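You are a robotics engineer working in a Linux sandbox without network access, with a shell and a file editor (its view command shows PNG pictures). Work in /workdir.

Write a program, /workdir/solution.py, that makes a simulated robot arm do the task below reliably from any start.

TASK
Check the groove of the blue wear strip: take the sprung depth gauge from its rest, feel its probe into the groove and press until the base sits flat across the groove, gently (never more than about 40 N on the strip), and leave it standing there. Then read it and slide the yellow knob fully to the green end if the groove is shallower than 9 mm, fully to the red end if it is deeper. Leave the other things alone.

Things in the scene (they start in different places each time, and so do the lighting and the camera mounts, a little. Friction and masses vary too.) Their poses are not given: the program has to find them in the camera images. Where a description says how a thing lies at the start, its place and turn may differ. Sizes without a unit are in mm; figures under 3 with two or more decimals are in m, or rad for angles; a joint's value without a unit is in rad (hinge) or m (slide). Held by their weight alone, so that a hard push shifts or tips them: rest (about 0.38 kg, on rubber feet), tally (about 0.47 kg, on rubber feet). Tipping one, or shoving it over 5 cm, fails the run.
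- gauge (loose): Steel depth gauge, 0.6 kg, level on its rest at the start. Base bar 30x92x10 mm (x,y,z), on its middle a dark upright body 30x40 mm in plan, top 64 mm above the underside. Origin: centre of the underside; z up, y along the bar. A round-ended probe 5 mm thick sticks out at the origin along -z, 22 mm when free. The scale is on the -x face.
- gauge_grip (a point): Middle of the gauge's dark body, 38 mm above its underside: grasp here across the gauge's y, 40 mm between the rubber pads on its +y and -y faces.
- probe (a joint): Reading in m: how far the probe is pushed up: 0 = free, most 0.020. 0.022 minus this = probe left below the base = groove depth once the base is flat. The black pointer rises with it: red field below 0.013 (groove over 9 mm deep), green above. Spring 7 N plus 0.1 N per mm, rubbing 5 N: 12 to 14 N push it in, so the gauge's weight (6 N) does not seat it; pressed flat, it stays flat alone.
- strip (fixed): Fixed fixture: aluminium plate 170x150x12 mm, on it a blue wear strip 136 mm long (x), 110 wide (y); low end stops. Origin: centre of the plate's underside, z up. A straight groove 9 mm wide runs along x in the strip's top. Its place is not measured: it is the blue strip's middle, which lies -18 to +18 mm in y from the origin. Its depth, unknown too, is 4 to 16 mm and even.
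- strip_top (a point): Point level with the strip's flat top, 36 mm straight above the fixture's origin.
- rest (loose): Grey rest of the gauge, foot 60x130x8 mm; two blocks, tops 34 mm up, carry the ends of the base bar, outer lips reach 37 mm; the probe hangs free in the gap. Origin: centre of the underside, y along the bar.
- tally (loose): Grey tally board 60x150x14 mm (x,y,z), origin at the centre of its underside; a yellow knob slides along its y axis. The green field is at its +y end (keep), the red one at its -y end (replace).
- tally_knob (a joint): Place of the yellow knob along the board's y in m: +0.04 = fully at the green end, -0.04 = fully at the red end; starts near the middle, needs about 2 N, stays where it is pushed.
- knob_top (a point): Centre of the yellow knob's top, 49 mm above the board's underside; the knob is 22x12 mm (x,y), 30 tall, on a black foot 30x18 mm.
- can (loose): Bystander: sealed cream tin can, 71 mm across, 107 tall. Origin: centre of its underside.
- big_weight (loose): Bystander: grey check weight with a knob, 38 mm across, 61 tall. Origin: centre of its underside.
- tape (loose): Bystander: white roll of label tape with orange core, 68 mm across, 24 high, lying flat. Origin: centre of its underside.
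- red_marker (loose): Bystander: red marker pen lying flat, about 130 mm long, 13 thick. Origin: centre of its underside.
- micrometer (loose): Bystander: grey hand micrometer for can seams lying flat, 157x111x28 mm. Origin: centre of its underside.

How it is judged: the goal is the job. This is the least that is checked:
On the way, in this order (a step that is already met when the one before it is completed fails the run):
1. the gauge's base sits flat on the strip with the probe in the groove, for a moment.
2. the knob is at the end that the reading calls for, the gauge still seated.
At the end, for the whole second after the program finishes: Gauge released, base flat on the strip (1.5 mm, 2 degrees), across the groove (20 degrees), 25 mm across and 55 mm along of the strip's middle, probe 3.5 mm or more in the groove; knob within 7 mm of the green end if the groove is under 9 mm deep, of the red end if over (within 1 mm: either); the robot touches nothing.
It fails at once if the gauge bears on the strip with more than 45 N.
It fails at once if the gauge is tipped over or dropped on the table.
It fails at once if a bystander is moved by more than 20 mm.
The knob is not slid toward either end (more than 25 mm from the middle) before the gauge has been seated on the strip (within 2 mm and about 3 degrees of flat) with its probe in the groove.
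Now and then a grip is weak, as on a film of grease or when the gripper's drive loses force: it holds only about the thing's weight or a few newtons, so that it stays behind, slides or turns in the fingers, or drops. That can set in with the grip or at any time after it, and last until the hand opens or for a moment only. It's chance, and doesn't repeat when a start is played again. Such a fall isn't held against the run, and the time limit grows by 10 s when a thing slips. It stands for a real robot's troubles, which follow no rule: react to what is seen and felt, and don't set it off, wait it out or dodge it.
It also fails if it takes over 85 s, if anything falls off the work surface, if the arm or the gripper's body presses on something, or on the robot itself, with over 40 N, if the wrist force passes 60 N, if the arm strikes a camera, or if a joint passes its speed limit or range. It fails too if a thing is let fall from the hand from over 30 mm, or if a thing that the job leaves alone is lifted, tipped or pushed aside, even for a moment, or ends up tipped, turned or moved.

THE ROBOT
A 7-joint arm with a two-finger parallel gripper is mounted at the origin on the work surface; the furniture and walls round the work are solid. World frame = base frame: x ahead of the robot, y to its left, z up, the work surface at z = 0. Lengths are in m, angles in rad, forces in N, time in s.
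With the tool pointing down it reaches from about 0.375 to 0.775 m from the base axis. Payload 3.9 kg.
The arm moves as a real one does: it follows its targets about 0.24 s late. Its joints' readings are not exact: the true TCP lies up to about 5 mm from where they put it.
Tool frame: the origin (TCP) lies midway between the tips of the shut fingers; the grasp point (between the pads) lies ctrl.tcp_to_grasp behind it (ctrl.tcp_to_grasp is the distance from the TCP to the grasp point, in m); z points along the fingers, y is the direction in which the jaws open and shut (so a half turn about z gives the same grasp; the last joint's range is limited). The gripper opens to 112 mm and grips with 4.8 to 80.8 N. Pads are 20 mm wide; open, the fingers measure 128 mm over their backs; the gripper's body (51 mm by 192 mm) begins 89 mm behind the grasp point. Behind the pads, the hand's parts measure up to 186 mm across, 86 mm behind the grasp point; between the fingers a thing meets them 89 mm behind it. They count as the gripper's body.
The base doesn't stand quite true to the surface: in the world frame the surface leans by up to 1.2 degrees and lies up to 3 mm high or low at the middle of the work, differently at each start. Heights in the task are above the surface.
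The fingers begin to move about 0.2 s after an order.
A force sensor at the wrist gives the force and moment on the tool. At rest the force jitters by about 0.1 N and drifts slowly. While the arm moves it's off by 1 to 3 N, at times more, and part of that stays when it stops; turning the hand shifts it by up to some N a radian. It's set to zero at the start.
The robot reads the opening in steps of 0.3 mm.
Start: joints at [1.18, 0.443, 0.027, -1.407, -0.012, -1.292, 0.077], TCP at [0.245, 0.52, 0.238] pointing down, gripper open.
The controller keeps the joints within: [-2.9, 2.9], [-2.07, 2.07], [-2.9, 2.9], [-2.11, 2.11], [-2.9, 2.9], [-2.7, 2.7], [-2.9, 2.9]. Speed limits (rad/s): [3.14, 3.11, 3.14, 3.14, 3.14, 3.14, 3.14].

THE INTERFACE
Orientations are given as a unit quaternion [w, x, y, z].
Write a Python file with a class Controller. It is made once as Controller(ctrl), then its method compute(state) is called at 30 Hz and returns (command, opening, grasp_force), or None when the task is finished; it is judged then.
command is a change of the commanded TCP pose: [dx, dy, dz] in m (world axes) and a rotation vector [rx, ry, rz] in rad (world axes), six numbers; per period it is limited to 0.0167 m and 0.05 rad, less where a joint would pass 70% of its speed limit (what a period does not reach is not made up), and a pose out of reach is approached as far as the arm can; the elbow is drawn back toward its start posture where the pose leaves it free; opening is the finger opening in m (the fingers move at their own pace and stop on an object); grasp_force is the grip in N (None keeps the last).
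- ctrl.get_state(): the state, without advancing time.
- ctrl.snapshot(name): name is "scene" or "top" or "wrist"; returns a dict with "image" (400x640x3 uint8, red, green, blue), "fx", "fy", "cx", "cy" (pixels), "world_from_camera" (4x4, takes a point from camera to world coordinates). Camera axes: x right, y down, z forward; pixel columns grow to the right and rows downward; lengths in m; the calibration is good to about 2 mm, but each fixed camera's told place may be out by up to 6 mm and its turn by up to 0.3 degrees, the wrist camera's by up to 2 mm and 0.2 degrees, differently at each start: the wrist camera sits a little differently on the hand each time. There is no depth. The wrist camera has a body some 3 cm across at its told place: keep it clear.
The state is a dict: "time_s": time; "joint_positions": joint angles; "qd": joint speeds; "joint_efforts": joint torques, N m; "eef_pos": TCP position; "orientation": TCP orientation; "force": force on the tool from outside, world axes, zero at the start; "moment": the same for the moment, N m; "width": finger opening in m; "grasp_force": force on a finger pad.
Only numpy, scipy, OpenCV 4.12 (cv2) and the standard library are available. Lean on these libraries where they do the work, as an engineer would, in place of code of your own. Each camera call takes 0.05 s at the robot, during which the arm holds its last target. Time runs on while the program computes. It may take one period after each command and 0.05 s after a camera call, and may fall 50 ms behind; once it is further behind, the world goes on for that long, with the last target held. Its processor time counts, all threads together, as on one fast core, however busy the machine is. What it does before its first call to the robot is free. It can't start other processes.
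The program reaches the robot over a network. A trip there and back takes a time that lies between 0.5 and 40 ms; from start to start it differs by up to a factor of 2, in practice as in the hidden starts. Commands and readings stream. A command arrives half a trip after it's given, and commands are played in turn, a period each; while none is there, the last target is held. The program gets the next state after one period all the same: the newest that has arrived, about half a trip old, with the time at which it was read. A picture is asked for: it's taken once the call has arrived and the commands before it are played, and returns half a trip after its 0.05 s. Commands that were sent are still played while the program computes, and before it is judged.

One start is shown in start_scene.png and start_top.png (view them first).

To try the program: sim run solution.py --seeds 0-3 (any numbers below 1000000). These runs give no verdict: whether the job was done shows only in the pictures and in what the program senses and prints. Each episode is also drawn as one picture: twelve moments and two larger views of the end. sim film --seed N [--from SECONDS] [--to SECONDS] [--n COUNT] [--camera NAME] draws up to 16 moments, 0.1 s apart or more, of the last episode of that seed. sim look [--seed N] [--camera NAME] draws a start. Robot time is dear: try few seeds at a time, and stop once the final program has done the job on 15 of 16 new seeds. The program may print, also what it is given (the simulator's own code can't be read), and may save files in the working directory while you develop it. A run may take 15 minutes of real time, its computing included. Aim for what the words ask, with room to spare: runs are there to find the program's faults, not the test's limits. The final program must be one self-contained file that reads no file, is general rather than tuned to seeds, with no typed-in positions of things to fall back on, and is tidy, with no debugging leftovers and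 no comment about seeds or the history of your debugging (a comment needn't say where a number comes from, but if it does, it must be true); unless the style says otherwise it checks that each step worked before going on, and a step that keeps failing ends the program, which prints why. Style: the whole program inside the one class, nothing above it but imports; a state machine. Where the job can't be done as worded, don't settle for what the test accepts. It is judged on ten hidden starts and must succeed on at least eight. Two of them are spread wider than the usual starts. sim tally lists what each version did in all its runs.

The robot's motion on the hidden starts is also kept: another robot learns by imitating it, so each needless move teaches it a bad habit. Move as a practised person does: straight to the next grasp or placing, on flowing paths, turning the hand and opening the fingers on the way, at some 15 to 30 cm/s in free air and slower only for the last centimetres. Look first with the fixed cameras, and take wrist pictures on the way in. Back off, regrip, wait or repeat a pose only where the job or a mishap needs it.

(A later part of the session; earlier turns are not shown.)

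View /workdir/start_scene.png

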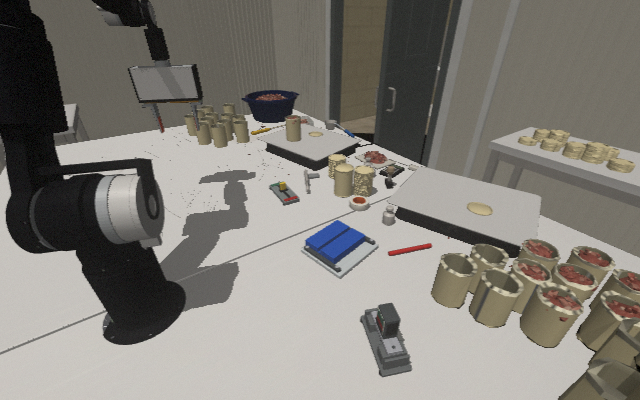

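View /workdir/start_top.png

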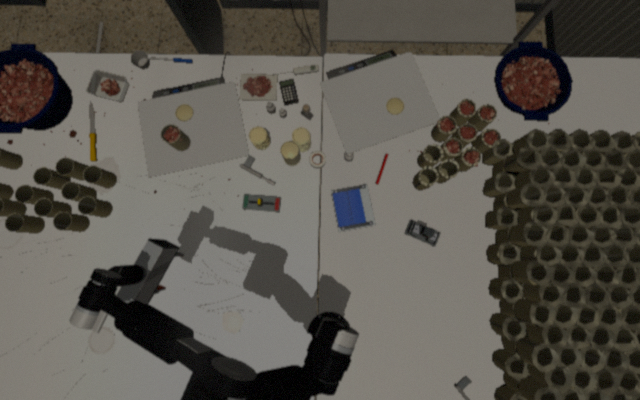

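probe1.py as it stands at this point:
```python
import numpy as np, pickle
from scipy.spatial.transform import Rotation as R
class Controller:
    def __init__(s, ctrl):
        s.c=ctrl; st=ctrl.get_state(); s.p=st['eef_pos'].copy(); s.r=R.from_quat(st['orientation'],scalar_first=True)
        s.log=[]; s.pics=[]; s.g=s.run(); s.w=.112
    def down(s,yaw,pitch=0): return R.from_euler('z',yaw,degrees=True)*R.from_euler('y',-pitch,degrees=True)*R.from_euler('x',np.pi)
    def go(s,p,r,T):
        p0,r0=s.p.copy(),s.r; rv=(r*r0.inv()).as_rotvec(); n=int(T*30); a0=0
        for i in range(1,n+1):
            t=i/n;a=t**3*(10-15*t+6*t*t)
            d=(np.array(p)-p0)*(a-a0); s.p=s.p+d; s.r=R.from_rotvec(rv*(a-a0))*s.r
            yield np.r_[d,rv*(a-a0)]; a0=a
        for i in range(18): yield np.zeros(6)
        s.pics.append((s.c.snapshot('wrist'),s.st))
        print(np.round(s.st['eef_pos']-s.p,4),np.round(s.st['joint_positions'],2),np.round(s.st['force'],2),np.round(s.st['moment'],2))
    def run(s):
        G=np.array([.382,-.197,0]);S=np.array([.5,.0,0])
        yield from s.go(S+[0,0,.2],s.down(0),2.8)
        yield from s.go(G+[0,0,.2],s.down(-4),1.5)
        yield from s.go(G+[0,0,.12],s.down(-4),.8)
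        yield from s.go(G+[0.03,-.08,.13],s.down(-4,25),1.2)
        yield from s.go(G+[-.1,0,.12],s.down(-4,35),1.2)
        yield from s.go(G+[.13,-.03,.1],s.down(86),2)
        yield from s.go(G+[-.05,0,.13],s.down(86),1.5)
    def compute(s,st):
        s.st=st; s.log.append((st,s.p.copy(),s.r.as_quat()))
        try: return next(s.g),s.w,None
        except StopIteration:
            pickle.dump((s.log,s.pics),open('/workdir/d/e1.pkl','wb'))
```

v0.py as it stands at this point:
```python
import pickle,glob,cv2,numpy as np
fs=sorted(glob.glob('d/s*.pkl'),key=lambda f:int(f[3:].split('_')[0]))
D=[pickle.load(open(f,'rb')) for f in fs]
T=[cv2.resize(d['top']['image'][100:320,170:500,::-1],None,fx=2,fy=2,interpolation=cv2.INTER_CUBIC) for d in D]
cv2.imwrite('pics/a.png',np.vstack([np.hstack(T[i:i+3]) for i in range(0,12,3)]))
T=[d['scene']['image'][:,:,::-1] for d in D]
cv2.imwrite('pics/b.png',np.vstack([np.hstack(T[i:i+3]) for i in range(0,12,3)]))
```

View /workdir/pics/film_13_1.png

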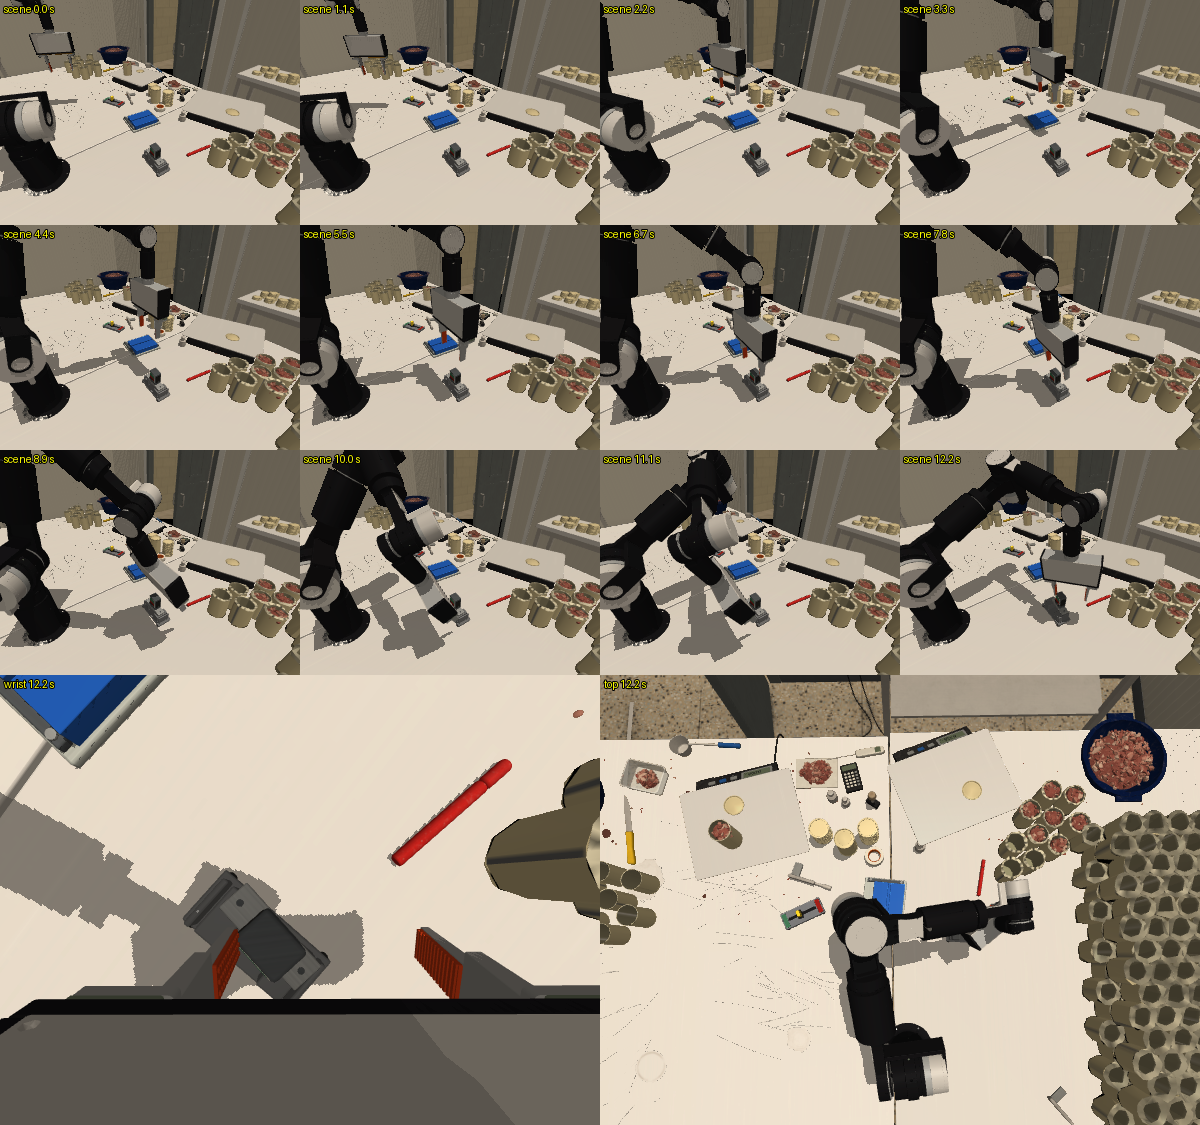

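```bash
cd /workdir; python3 - <<'E'
s=open('probe1.py').read()
a=s.index("        yield from s.go(G+[0.03");b=s.index("    def compute")
s=s[:a]+"""        yield from s.go(G+[0,0,.085],s.down(-4),.8)
        yield from s.go(G+[0.06,-.02,.15],s.down(-94),1.5)
        yield from s.go(G+[0,0,.13],s.down(-184),1.5)
        yield from s.go(G+[0.02,0,.115],s.down(-184,-20),1.2)
        yield from s.go(G+[0.03,0,.11],s.down(-184,-32),1.2)
        yield from s.go(G+[0.05,0,.2],s.down(-150),1.2)
        yield from s.go(S+[0,0,.15],s.down(-150),1.5)
        yield from s.go(S+[0,0,.15],s.down(-180),1.2)
        yield from s.go(S+[0,0,.15],s.down(-195),1.2)
"""+s[b:]
s=s.replace("        print(np.round(s.st['eef_pos']","        pickle.dump((s.log,s.pics),open('/workdir/d/e1.pkl','wb'))\n        print(np.round((R.from_quat(s.st['orientation'],scalar_first=True)*s.r.inv()).as_rotvec(),3),np.round(s.st['eef_pos']")
open('probe1.py','w').write(s)
E
sim run probe1.py --seeds 1; python3 - <<'E'
import pickle,cv2,numpy as np
log,pics=pickle.load(open('d/e1.pkl','rb'))
T=[p[0]['image'][:,:,::-1] for p in pics]; T+=[T[0]*0]*(12-len(T))
cv2.imwrite('pics/a.png',np.vstack([np.hstack(T[i:i+3]) for i in range(0,12,3)]))
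E
```

View /workdir/pics/a.png

```text
seed 1: ran (25.87 s)
  peaks (forces smoothed over 0.04 s; joint_speed as a share of its limit): {'wrist_N': 0.9, 'joint_speed': 0.56}
  printed:
    [-0.001  0.001  0.001] [ 0.0015  0.0007 -0.0009] [ 0.28  0.39 -0.27 -1.63  0.11 -1.14 -0.02] [-0.46  0.05 -0.18] [-0.    0.02  0.  ]
    [-0.    -0.001  0.002] [0.0002 0.0003 0.0006] [-0.15  0.25 -0.28 -1.82  0.08 -1.08 -0.39] [-0.13  0.29  0.3 ] [ 0.    0.01 -0.  ]
    [-0.001 -0.002  0.   ] [0.0003 0.0002 0.0011] [-0.2   0.34 -0.23 -1.94  0.1  -0.87 -0.41] [ 0.07  0.06 -0.09] [ 0.    0.02 -0.  ]
    [-0.    -0.002 -0.   ] [0.0003 0.0003 0.0008] [-0.21  0.4  -0.21 -1.98  0.12 -0.78 -0.43] [-0.49  0.1   0.2 ] [ 0.    0.02 -0.  ]
    [-0.001  0.     0.163] [0.0011 0.0003 0.0001] [-0.09  0.47 -0.39 -1.7   0.2  -1.02  0.93] [-0.49  0.29  0.37] [ 0.01  0.01 -0.01]
    [0.    0.001 0.325] [0.0006 0.001  0.0007] [ 0.02  0.42 -0.52 -1.86  0.26 -0.92  2.27] [0.1  0.73 0.05] [ 0.01  0.01 -0.01]
    [-0.111  0.006  0.304] [0.0009 0.0003 0.0023] [-0.06  0.29 -0.49 -2.1   0.59 -0.53  1.9 ] [ 0.01  0.86 -0.13] [ 0.04  0.38 -0.01]
    [-0.155  0.033  0.27 ] [-0.0001 -0.002   0.    ] [ 0.24  0.96 -1.39 -2.11  1.66 -1.24  0.97] [-0.28  0.85  0.15] [ 0.05  0.57 -0.01]
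    [-0.002  0.034  0.315] [-0.0009  0.0007 -0.0015] [ 0.32  0.81 -1.18 -1.53  0.73 -1.33  1.36] [-0.58  0.83  0.57] [ 0.03 -0.02 -0.02]
    [-0.003  0.023  0.314] [ 0.0011 -0.0014  0.0006] [ 0.5   0.6  -0.64 -1.6   0.38 -1.1   2.07] [-0.29  0.38  0.33] [ 0.    0.   -0.01]
    [0.01  0.023 0.313] [ 0.0001 -0.0019 -0.0001] [ 0.4   0.53 -0.48 -1.63  0.28 -1.07  2.66] [-0.01  0.83  0.33] [-0.   -0.   -0.01]
    [0.016 0.019 0.313] [ 0.0001 -0.0019 -0.    ] [ 0.46  0.57 -0.58 -1.61  0.35 -1.09  2.87] [-0.1   0.65  0.02] [-0.01 -0.01 -0.01]
seed 1 drawn, picture: /workdir/pics/film_14_1.png
1 run
```

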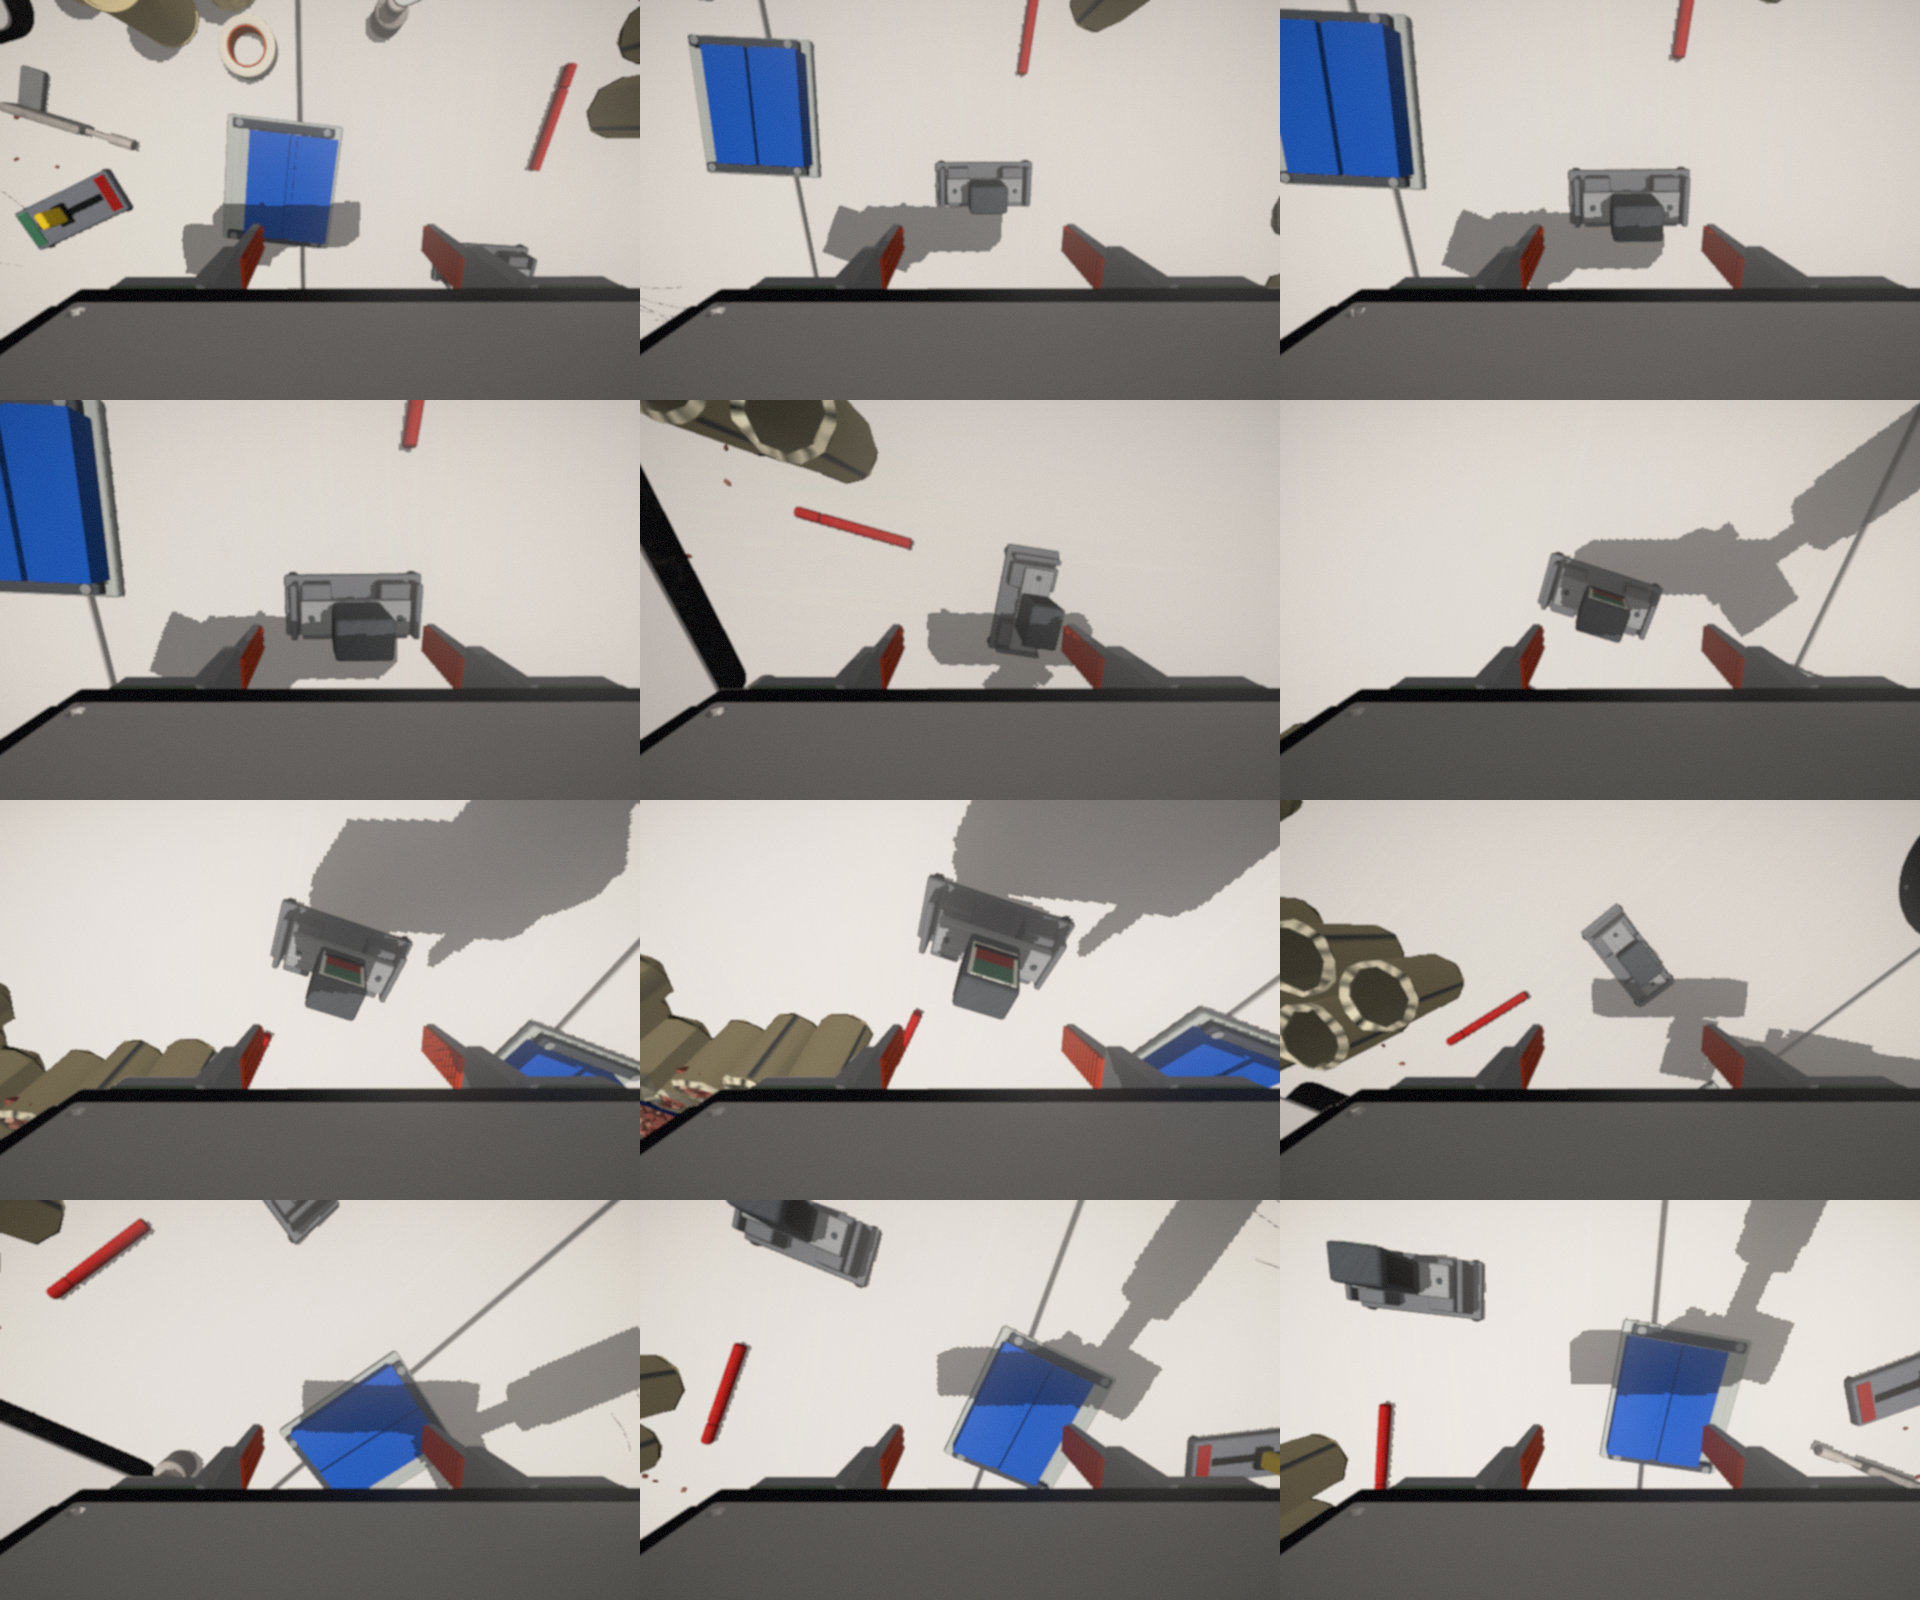

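```bash
cd /workdir; python3 - <<'E'
import pickle,cv2,numpy as np,glob
log,pics=pickle.load(open('d/e1.pkl','rb'))
def z(im,u,v,w=160,h=160,k=4): return cv2.resize(np.clip(cv2.getRectSubPix(im,(w,h),(u,v))*1.4,0,255).astype(np.uint8)[:,:,::-1],None,fx=k,fy=k,interpolation=cv2.INTER_CUBIC)
T=[z(pics[i][0]['image'],u,v) for i,u,v in [(1,343,190),(2,350,200),(3,352,215),(5,320,195),(7,355,150)]]
T.append(z(pickle.load(open('d/s1_913.pkl','rb'))['scene']['image'],330,280,80,80,8))
cv2.imwrite('pics/a.png',np.vstack([np.hstack(T[i:i+3]) for i in range(0,6,3)]))
E
sim film --seed 1 --from 13.5 --to 15.5 --n 2 --camera wrist
```

View /workdir/pics/a.png

```text
picture: /workdir/pics/part_0_1.png
```

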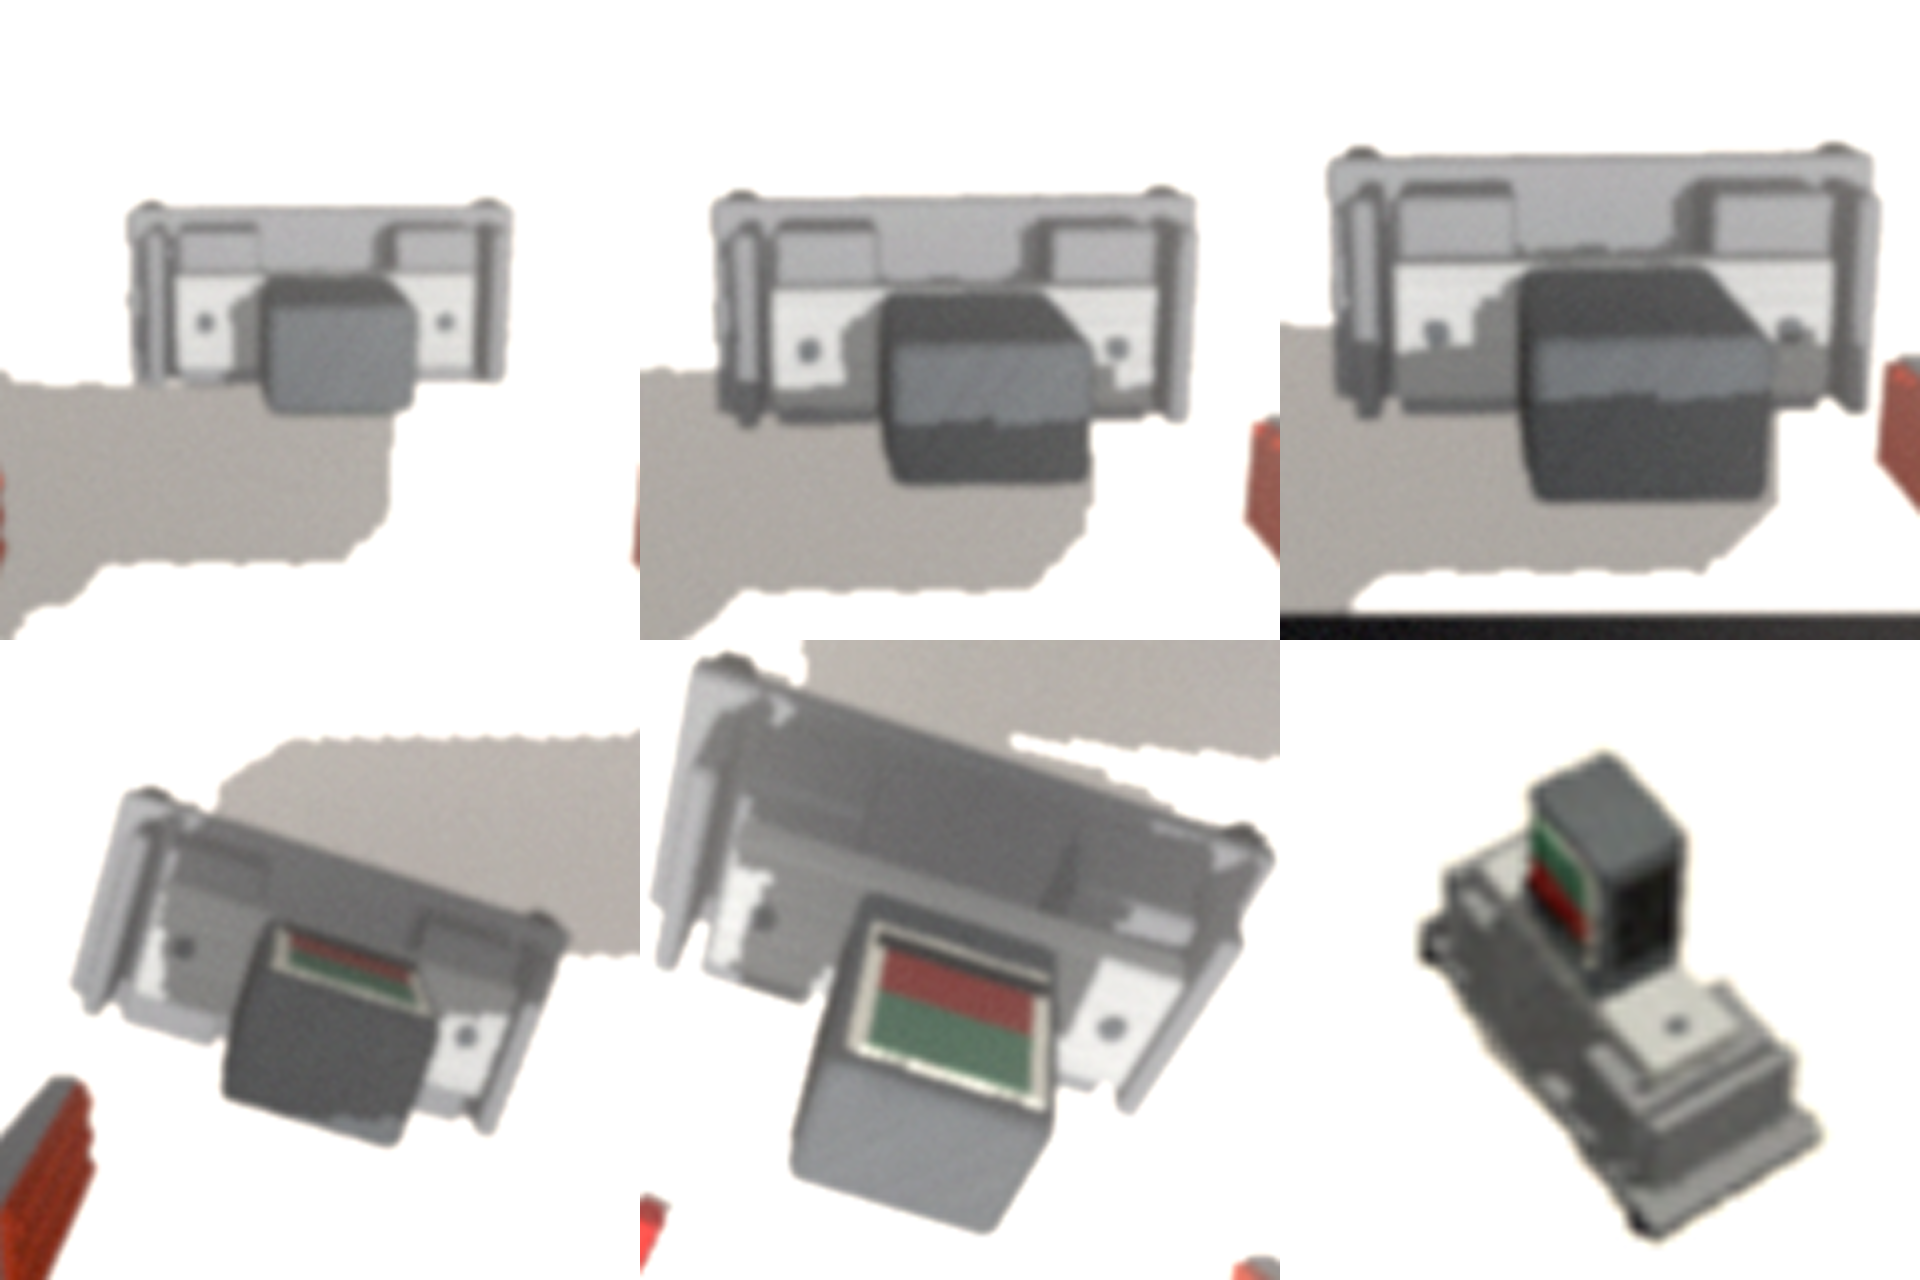

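```bash
cd /workdir; cat > v2.py <<'E'
import pickle,cv2,numpy as np
np.set_printoptions(precision=4,suppress=True,linewidth=150)
log,pics=pickle.load(open('d/e1.pkl','rb'))
t=np.array([l[0]['time_s'] for l in log]);p=np.array([l[0]['eef_pos'] for l in log]);c=np.array([l[1] for l in log])
print(np.diff(t)[95:112])
for i in range(165,225,2): print(i,round(t[i],3),c[i,2].round(4),p[i,2].round(4),log[i][0]['force'].round(2))
def proj(s,P):
    T=s['world_from_camera'];q=(P-T[:3,3])@T[:3,:3]
    return np.stack([s['fx']*q[...,0]/q[...,2]+s['cx'],s['fy']*q[...,1]/q[...,2]+s['cy']],-1)
def rect(s,c,z,k=5,h=.09):
    a=np.arange(-h,h,.001/k)
    P=np.stack(list(np.meshgrid(c[0]-a[len(a)//6:-len(a)//6],c[1]-a,indexing='ij')),-1);P=np.dstack([P,np.full(P.shape[:2],z)])
    im=cv2.remap(s['image'],proj(s,P).astype(np.float32),None,cv2.INTER_CUBIC)[:,:,::-1].copy()
    for i in range(0,im.shape[0],10*k):
        for j in range(0,im.shape[1],10*k): cv2.circle(im,(j,i),1,(0,255,255),-1)
    return im
G=(.378,-.2)
T=[rect(pics[2][0],G,.008),rect(pics[2][0],G,.044),rect(pics[2][0],G,.098),rect(pics[0][0],(.46,.37),.014)]
cv2.imwrite('pics/a.png',np.vstack([np.hstack(T[i:i+2]) for i in range(0,4,2)]))
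E
python3 v2.py
```

View /workdir/pics/a.png

```text
[0.0334 0.0333 0.0333 0.0334 0.0333 0.0333 0.0334 0.1083 0.0333 0.0334 0.0333 0.0333 0.0334 0.0333 0.0333 0.0334 0.0333]
165 5.567 0.2 0.2006 [-0.13  0.29  0.3 ]
167 5.717 0.1996 0.2006 [-0.46  0.2   0.06]
169 5.783 0.1972 0.2006 [-0.32  0.17  0.15]
171 5.85 0.1917 0.2005 [-0.45  0.13  0.3 ]
173 5.917 0.1832 0.1997 [-0.73  0.37  0.14]
175 5.983 0.1723 0.1981 [-1.32 -0.34  0.18]
177 6.05 0.16 0.1953 [ 0.05 -0.42  1.53]
179 6.117 0.1477 0.1894 [-0.19  0.81  0.94]
181 6.183 0.1368 0.1807 [-0.34  0.09  0.79]
183 6.25 0.1283 0.1706 [-0.29  1.09  1.05]
185 6.317 0.1228 0.16 [-0.78  0.21 -0.73]
187 6.383 0.1204 0.1499 [-0.92  0.43 -0.63]
189 6.45 0.12 0.1412 [ 0.25 -0.03 -1.11]
191 6.517 0.12 0.1343 [-0.47 -0.3  -0.41]
193 6.583 0.12 0.1294 [-0.74  0.2   0.06]
195 6.65 0.12 0.1261 [-0.3  -0.2  -0.15]
197 6.717 0.12 0.1241 [-0.87 -0.6   0.14]
199 6.783 0.12 0.1229 [-0.68  0.24 -0.2 ]
201 6.85 0.12 0.1221 [-0.3   0.43 -0.23]
203 6.917 0.12 0.1216 [-0.55  0.37 -0.14]
205 6.983 0.12 0.1213 [-0.18  0.16 -0.  ]
207 7.05 0.12 0.1211 [ 0.07  0.06 -0.09]
209 7.2 0.1198 0.1208 [-0.36  0.02  0.04]
211 7.267 0.1188 0.1207 [-0.23 -0.08  0.06]
213 7.333 0.1164 0.1206 [-0.41  0.02  0.23]
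215 7.4 0.1127 0.1202 [-0.3  -0.2   0.28]
217 7.467 0.1079 0.1192 [-0.22 -0.17  0.75]
219 7.533 0.1025 0.1173 [-0.51 -0.03  0.19]
221 7.6 0.0971 0.1144 [-0.36  0.18  0.1 ]
223 7.667 0.0923 0.1106 [-0.48 -1.07  0.2 ]
```

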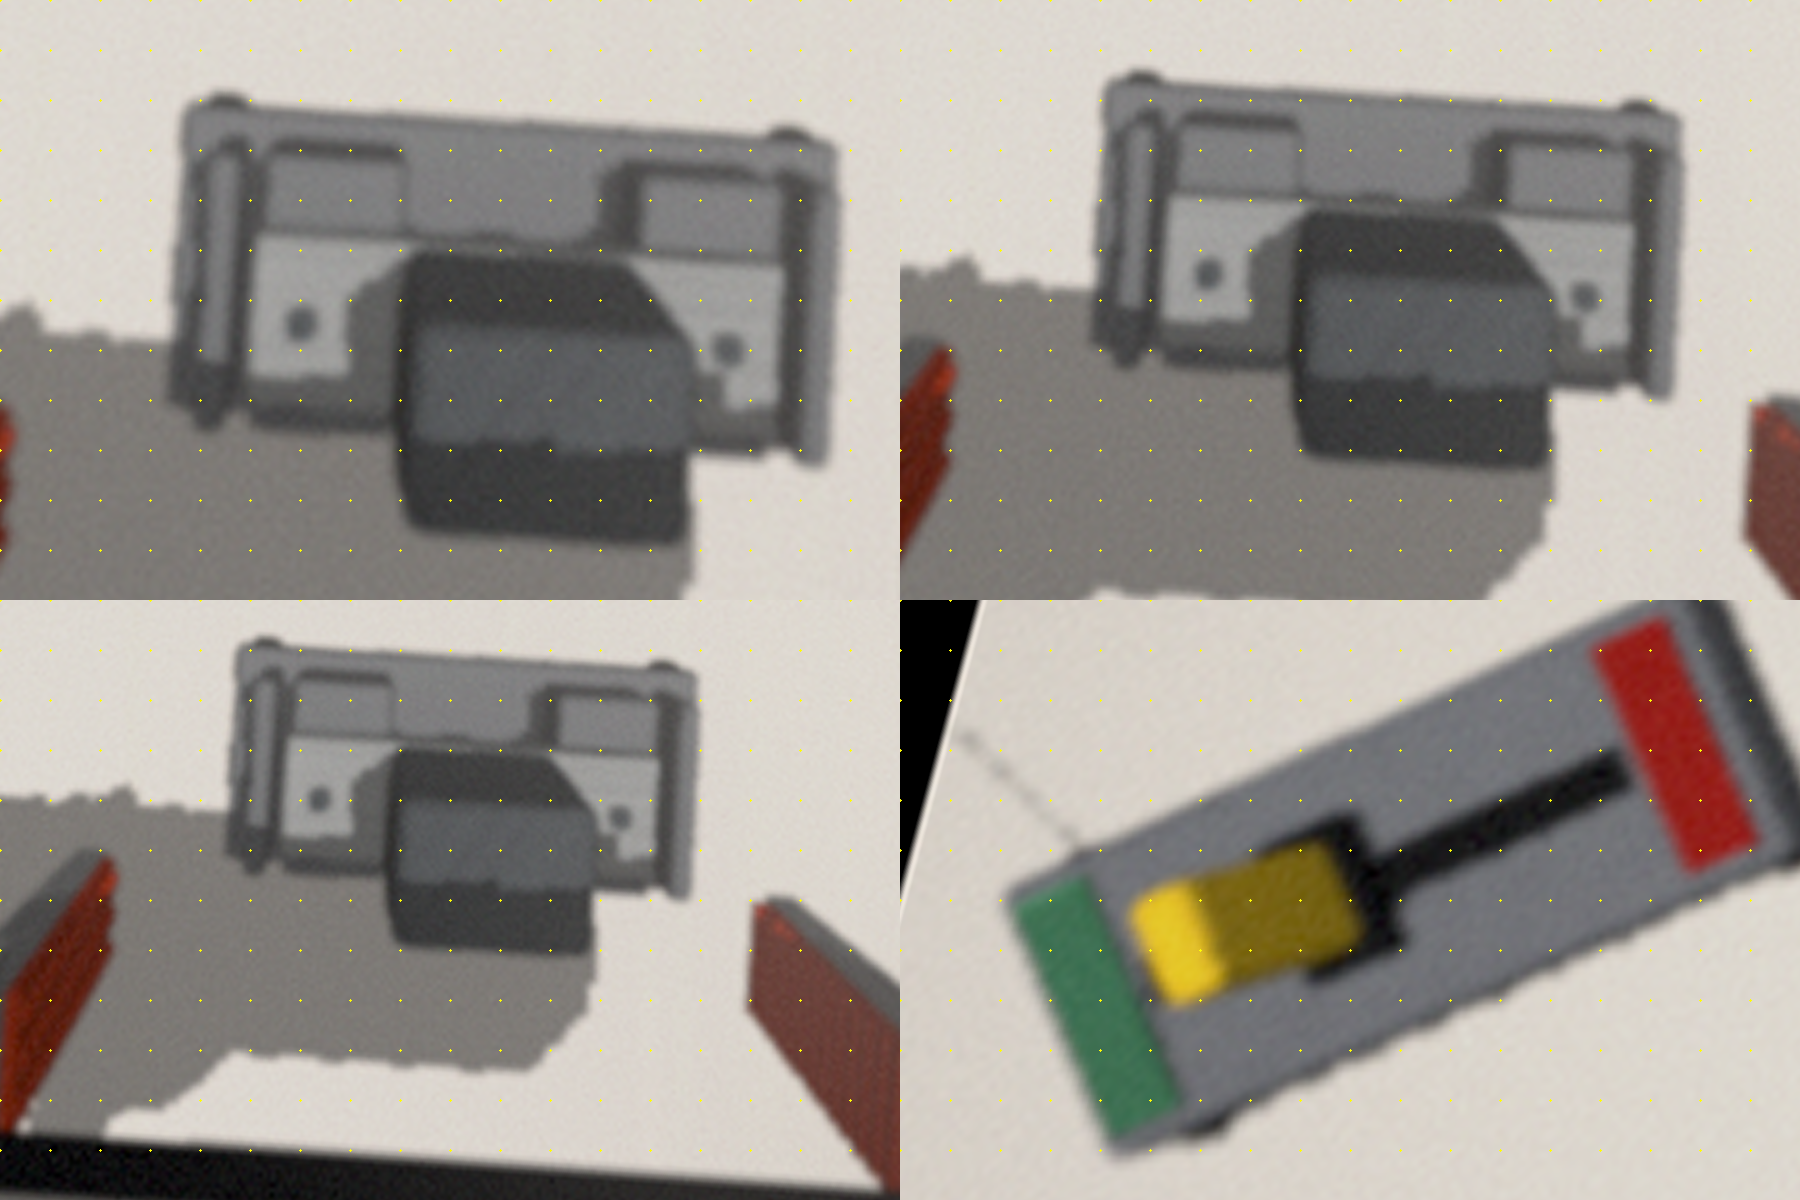

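```bash
cd /workdir; cat > vis.part <<'E'
    # ------------------------------------------------------------------ geometry

    @staticmethod
    def _frame(position, yaw=0.0):
        """Upright frame as a 4x4 matrix."""
        frame = np.eye(4)
        frame[:3, :3] = Rotation.from_euler("z", yaw).as_matrix()
        frame[:3, 3] = position
        return frame

    @staticmethod
    def _yaw(frame):
        return np.arctan2(frame[1, 0], frame[0, 0])

    @staticmethod
    def _at(frame, points):
        return np.asarray(points, float) @ frame[:3, :3].T + frame[:3, 3]

    @staticmethod
    def _project(shot, points):
        camera = shot["world_from_camera"]
        local = (points - camera[:3, 3]) @ camera[:3, :3]
        return local[..., :2] / local[..., 2:] * (shot["fx"], shot["fy"]) + (shot["cx"], shot["cy"])

    # ------------------------------------------------------------------ edge models

    @staticmethod
    def _outline(corners, z, colour, closed=False):
        """Samples of a level polyline given in mm, as rows [point, tangent, colour].

        `colour` weighs red, green and blue into a value that is higher on the line's left.
        """
        corners = np.array(corners, float)
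        rows = []
        for a, b in zip(corners, np.roll(corners, -1, 0) if closed else corners[1:]):
            length = np.linalg.norm(b - a)
            count = max(1, int(length / 2.5) - 1)
            for share in np.arange(1, count + 1) / (count + 1):
                rows.append([*(a + share * (b - a)) / 1000, z / 1000, *(b - a) / length, 0, *colour])
        return np.array(rows)

    def _box(self, half_x, half_y, z, colour, y=0.0):
        corners = [(half_x, y - half_y), (half_x, y + half_y), (-half_x, y + half_y), (-half_x, y - half_y)]
        return self._outline(corners, z, colour, closed=True)

    def _build_models(self):
        light, dark = (0, 0.3, 0.7), (0, -0.3, -0.7)
        ring = np.linspace(0, 2 * np.pi, 10, endpoint=False)
        gauge = [self._outline([(12, 20), (-15, 20), (-15, -20), (12, -20)], 64, dark)]
        for side in (1, -1):
            bar_end = side * np.array([(15 * side, 25), (15 * side, 46), (-15 * side, 46)])
            gauge.append(self._outline(bar_end if side > 0 else [(-15, -46), (15, -46), (15, -25)], 10, light))
            screw = np.c_[2.8 * np.cos(ring), 38 * side + 2.8 * np.sin(ring)]
            gauge.append(self._outline(screw, 10, dark, closed=True))
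        self.gauge_edges = np.vstack(gauge)
        self.rest_edges = np.vstack([self.gauge_edges, self._box(30, 65, -26, dark)[::2]])
        self.strip_edges = self._box(68, 55, 0, (-0.6, 0, 0.6))
        self.tally_edges = np.vstack([self._box(25, 8, 14, (-1, 1, 0), y=63),
                                      self._box(25, 8, 14, (0.6, -0.6, 0), y=-63),
                                      self._box(30, 75, 14, dark)[::3]])
        self.knob_edges = self._box(11, 6, 0, (0.3, 0.3, -0.6))

    def _edge_profiles(self, shot, edges, frame, reach):
        """Contrast across each visible model edge at half-pixel steps, and how the pose shifts it."""
        points = edges[:, :3]
        pixels = self._project(shot, self._at(frame, points))
        along = self._project(shot, self._at(frame, points + 1e-4 * edges[:, 3:6])) - pixels
        normals = along[:, ::-1] * (1, -1) / np.linalg.norm(along, axis=1, keepdims=True)
        nudges = [np.eye(3)[i] for i in range(3)] + [np.cross(np.eye(3)[i], points) for i in range(3)]
        shifts = [self._project(shot, self._at(frame, points + 1e-4 * n)) - pixels for n in nudges]
        jacobian = np.einsum("knd,nd->nk", np.array(shifts), normals) / 1e-4
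        seen = np.all((pixels > 3) & (pixels < self.WRIST_VIEW), axis=1)
        if seen.sum() < 12:
            return None, None
        steps = np.arange(-2 * reach - 2, 2 * reach + 3) / 2
        grid = pixels[seen, None] + steps[:, None] * normals[seen, None]
        colours = cv2.remap(shot["image"], grid.astype(np.float32), None, cv2.INTER_LINEAR,
                            borderMode=cv2.BORDER_REPLICATE)
        values = np.einsum("nkc,nc->nk", colours, edges[seen, 6:])
        return (values[:, 4:] - values[:, :-4]) / 2, jacobian[seen]

    @staticmethod
    def _nudged(frame, twist):
        change = np.eye(4)
        change[:3, :3] = Rotation.from_rotvec(twist[3:]).as_matrix()
        change[:3, 3] = twist[:3]
        return frame @ change

    def _search(self, shot, edges, frame, spans):
        """Best pose on a grid; `spans` maps a twist axis to its (half range, step)."""
        reach = 45
        contrast, jacobian = self._edge_profiles(shot, edges, frame, reach)
        if contrast is None:
            return frame
        votes = cv2.blur(np.tanh(contrast / 6).astype(np.float32), (5, 1))
        axes = [np.arange(-half, half + 1e-9, step) for half, step in spans.values()]
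        twists = np.zeros((np.prod([len(a) for a in axes]), 6), np.float32)
        twists[:, list(spans)] = np.stack(np.meshgrid(*axes), -1).reshape(len(twists), -1)
        bins = np.clip(2 * (twists @ jacobian.T.astype(np.float32) + reach) + 0.5, 0, 4 * reach).astype(np.int32)
        scores = votes.ravel()[bins + np.arange(len(votes), dtype=np.int32) * votes.shape[1]].sum(1)
        return self._nudged(frame, twists[scores.argmax()])

    def _fit(self, shot, edges, frame, spread):
        """Snap a model to the picture's edges. Returns the pose and the share of edges that agree."""
        spread = np.asarray(spread, float)
        moved = np.zeros(6)
        for reach in (4, 3, 2):
            contrast, jacobian = self._edge_profiles(shot, edges, frame, reach)
            if contrast is None:
                return frame, 0.0
            rows = np.arange(len(contrast))
            peak = contrast[:, 1:-1].argmax(1) + 1
            before, top, after = (contrast[rows, peak + i] for i in (-1, 0, 1))
            offsets = (peak + 0.5 * (after - before) / np.maximum(2 * top - before - after, 1e-3)) / 2 - reach
            weights = np.tanh(np.maximum(top - 1.5, 0) / 5) * (top >= np.maximum(before, after))
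            offsets = np.where(weights > 0, offsets, 0)
            scaled = jacobian * spread
            step = np.zeros(6)
            for width in (reach / 2, 1.0, 0.6, 0.5):
                weighted = scaled.T * (weights / (1 + ((offsets - scaled @ step) / width) ** 2))
                step = np.linalg.solve(weighted @ scaled + np.eye(6), weighted @ offsets - moved)
            moved += step
            frame = self._nudged(frame, step * spread)
        return frame, np.mean((weights > 0.15) & (np.abs(offsets - scaled @ step) < 1.0))

    # ------------------------------------------------------------------ top camera

    def _plan_view(self, shot, z):
        """The work area at height z seen from above (columns x, rows y), with the table as 1."""
        x, y = np.meshgrid(*(np.arange(*span, self.CELL) for span in self.AREA))
        pixels = self._project(shot, np.dstack([x, y, np.full_like(x, z)])).astype(np.float32)
        view = cv2.remap(shot["image"], pixels, None, cv2.INTER_LINEAR).astype(np.float32)
        return view / np.median(view[::4, ::4].reshape(-1, 3), axis=0)

    def _cell_to_world(self, cell):
        return np.array(self.AREA)[:, 0] + self.CELL * np.asarray(cell)

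    def _blobs(self, mask, least, most):
        """World xy of the cells of each blob whose area in mm2 lies between the bounds."""
        count, labels, stats, _ = cv2.connectedComponentsWithStats(mask.astype(np.uint8))
        areas = stats[:, cv2.CC_STAT_AREA] * (1000 * self.CELL) ** 2
        return [self._cell_to_world(np.argwhere(labels == i)[:, ::-1])
                for i in range(1, count) if least <= areas[i] <= most]

    def _find_strip(self, shot):
        red, _, blue = cv2.split(self._plan_view(shot, self.STRIP_TOP))
        for cells in self._blobs((blue > 1.7 * red) & (blue - red > 0.2), 11000, 23000):
            centre, size, angle = cv2.minAreaRect(cells.astype(np.float32))
            if 0.12 < max(size) < 0.165 and 0.095 < min(size) < 0.135:
                yaw = (angle + (90 if size[1] > size[0] else 0) + 90) % 180 - 90
                return self._frame((*centre, self.STRIP_TOP), np.radians(yaw))
        return None

    def _find_tally(self, shot):
        """The board is where a green and a red field lie the right distance apart with yellow between."""
        view = self._plan_view(shot, 0.014)
        red, green, blue = cv2.split(view / (view.mean(2, keepdims=True) + 0.05))
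        greens, reds, yellows = ([cells.mean(0) for cells in self._blobs(mask, 100, 1800)] for mask in (
            (green - red > 0.2) & (green - blue > 0.05),
            red - green > 0.45,
            (np.minimum(red, green) - blue > 0.55)))
        best, board = 0.03, None
        for g, r, y in itertools.product(greens, reds, yellows):
            misfit = abs(np.linalg.norm(g - r) - 0.126) + 0.4 * np.linalg.norm((g + r) / 2 - y)
            if misfit < best:
                best, board = misfit, self._frame((*(g + r) / 2, 0), np.arctan2(r[0] - g[0], g[1] - r[1]))
        return board

    def _find_gauge(self, shot, taken):
        """Match a drawing of the gauge on its rest against the grey parts of the plan view."""
        view = self._plan_view(shot, 0.025)
        grey = np.minimum(view.mean(2), 1.1)
        half = int(0.09 / self.CELL)
        x, y = 1000 * self.CELL * np.mgrid[-half:half + 1, -half:half + 1][::-1]
        tint = cv2.blur(np.ptp(view, axis=2) / (grey + 0.1), (half // 2, half // 2))
        allowed = tint < 0.17
        cells = self._cell_to_world(np.dstack(np.mgrid[:len(grey), :grey.shape[1]][::-1]))
        for frame in taken:
            allowed &= np.linalg.norm(cells - frame[:2, 3], axis=2) > 0.07
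        grey = cv2.copyMakeBorder(grey, *[half] * 4, cv2.BORDER_REPLICATE)
        best, gauge = 0.5, None
        for yaw in np.radians(np.arange(-60, 61, 5)):
            u = np.abs(x * np.cos(yaw) + y * np.sin(yaw))
            v = np.abs(y * np.cos(yaw) - x * np.sin(yaw))
            drawing = np.select([(u < 17) & (v < 22), (u < 15) & (v < 46), (u < 30) & (v < 65)],
                                [0.35, 0.7, 0.5], 1.0).astype(np.float32)
            match = cv2.matchTemplate(grey, cv2.GaussianBlur(drawing, (0, 0), 1), cv2.TM_CCOEFF_NORMED,
                                      mask=((u < 45) & (v < 80)).astype(np.float32))
            _, score, _, cell = cv2.minMaxLoc(np.nan_to_num(match, posinf=0), allowed.astype(np.uint8))
            if score > best:
                best, gauge = score, self._frame((*self._cell_to_world(cell), self.REST_TOP), yaw)
        self.dbg = best
        return gauge
E
cat > vt.py <<'E'
import pickle,glob,time,itertools,cv2,numpy as np
from scipy.spatial.transform import Rotation
np.set_printoptions(precision=4,suppress=True,linewidth=150)
exec("class V:\n    WRIST_VIEW=(636,275);CELL=.003;AREA=((.25,.85),(-.6,.6));STRIP_TOP=.036;REST_TOP=.034\n"+open('vis.part').read())
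v=V();v._build_models()
def P(f): return None if f is None else np.r_[f[:3,3],np.degrees(Rotation.from_matrix(f[:3,:3]).as_euler('xyz'))]
def draw(im,shot,e,f,k=1):
    for u in v._project(shot,v._at(f,e[:,:3])): cv2.circle(im,tuple(((u+.5)*k-.5).round().astype(int)),1,(0,255,255),-1)
if __name__=='__main__':
  fs=sorted(glob.glob('d/s*.pkl'),key=lambda f:int(f[3:].split('_')[0]))
  for f in fs:
    s=pickle.load(open(f,'rb'))['top'];t=time.process_time()
    S=v._find_strip(s);T=v._find_tally(s);G=v._find_gauge(s,[S,T]);b=v.dbg;t=time.process_time()-t
    v._find_gauge(s,[S,T,G])
    print(f,P(S)[[0,1,5]],P(T)[[0,1,5]],P(G)[[0,1,5]],round(b,2),round(v.dbg,2),round(t,2))
    if f.startswith('d/s1_'): S1,T1,G1=S,T,G
  log,pics=pickle.load(open('d/e1.pkl','rb'))
  sp={0:(.02,.002),1:(.02,.002),5:(.12,.04)}; up=[.01,.01,.01,.005,.005,.1]
  for name,e0,e,F,idx in (('G',v.rest_edges,v.gauge_edges,G1,[1,2,3,4,5]),('S',v.strip_edges,v.strip_edges,S1,[0,1,9,10,11]),('T',v.tally_edges,v.tally_edges,T1,[0])):
    for i in idx:
        s=pics[i][0];t=time.process_time();f=v._search(s,e0,F,sp);f,q=v._fit(s,e,f,up);print(name,i,P(f),round(q,2),round(time.process_time()-t,3))
E
python3 vt.py
```

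```text
d/s0_917.pkl [  0.5642  -0.0053 -12.0948] [  0.4052   0.1946 -39.0165] [  0.49   -0.303 -15.   ] 0.93 0.76 0.76
d/s1_913.pkl [ 0.5004  0.0682 -6.3402] [ 0.4666  0.3708 23.9691] [ 0.382 -0.198 -5.   ] 0.95 0.61 0.78
d/s2_918.pkl [0.5163 0.018  8.7462] [  0.5039   0.2164 -18.7769] [ 0.484 -0.201 15.   ] 0.89 0.71 0.84
d/s3_914.pkl [  0.5499   0.0386 -14.0362] [  0.4727   0.276  -32.1868] [  0.388  -0.189 -10.   ] 0.95 0.69 0.79
d/s4_946.pkl [  0.5529   0.0186 -12.0948] [ 0.385   0.2026 17.5395] [  0.406  -0.279 -25.   ] 0.91 0.61 0.81
d/s5_949.pkl [ 0.5125  0.1215 -6.3402] [  0.4225  -0.3056 -37.4449] [ 0.382  0.339 -5.   ] 0.85 0.56 0.81
d/s6_952.pkl [ 0.5399 -0.1373 -3.1798] [ 0.3843 -0.336  19.5586] [0.598 0.333 5.   ] 0.77 0.64 0.76
d/s7_955.pkl [ 0.5476  0.0436 -7.696 ] [  0.4127   0.3223 -23.5128] [ 0.517 -0.216  0.   ] 0.93 0.6 0.79
d/s8_985.pkl [  0.5545  -0.0268 -10.1247] [ 0.4476  0.2747 -8.9209] [ 0.415 -0.324  0.   ] 0.91 0.55 0.7
d/s9_979.pkl [ 0.5436 -0.0796  8.1301] [  0.4173  -0.3665 -27.5827] [ 0.397  0.234 -5.   ] 0.87 0.59 0.7
d/s10_982.pkl [ 0.5582 -0.0169  7.9072] [  0.4917  -0.3198 -29.2694] [ 0.547  0.201 20.   ] 0.82 0.58 0.65
d/s11_988.pkl [  0.4299   0.0869 -13.3925] [ 0.4062 -0.1563  6.566 ] [ 0.382  0.285 10.   ] 0.85 0.73 0.68
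G 1 [ 0.3804 -0.2098  0.0336 -0.0444  0.2143 -3.7696] 0.88 0.048
G 2 [ 0.3813 -0.2093  0.034  -0.0504  0.2349 -3.5136] 0.75 0.035
G 3 [ 0.3835 -0.2091  0.0359  0.0642  0.0662 -1.4231] 0.65 0.034
G 4 [ 0.383  -0.2088  0.0322 -0.0258  0.2374 -4.1898] 0.81 0.048
G 5 [ 0.3845 -0.213   0.0388 -0.0626  0.1377 -2.7379] 0.83 0.046
S 0 [ 0.5011  0.0578  0.0321 -0.1058  0.2176 -6.7628] 0.81 0.05
S 1 [ 0.4986  0.0614  0.0333 -0.6845  0.2242 -6.9877] 1.0 0.048
S 9 [ 0.504   0.0529  0.0386  0.1471  0.0648 -8.2905] 0.58 0.047
S 10 [ 0.5035  0.0547  0.0354 -0.2347  0.0097 -6.6542] 0.8 0.06
S 11 [ 0.5029  0.0542  0.0355 -0.0588  0.0898 -6.4266] 0.9 0.048
T 0 [ 0.465   0.3605  0.0022 -0.0414  0.0705 24.1017] 0.86 0.034
```

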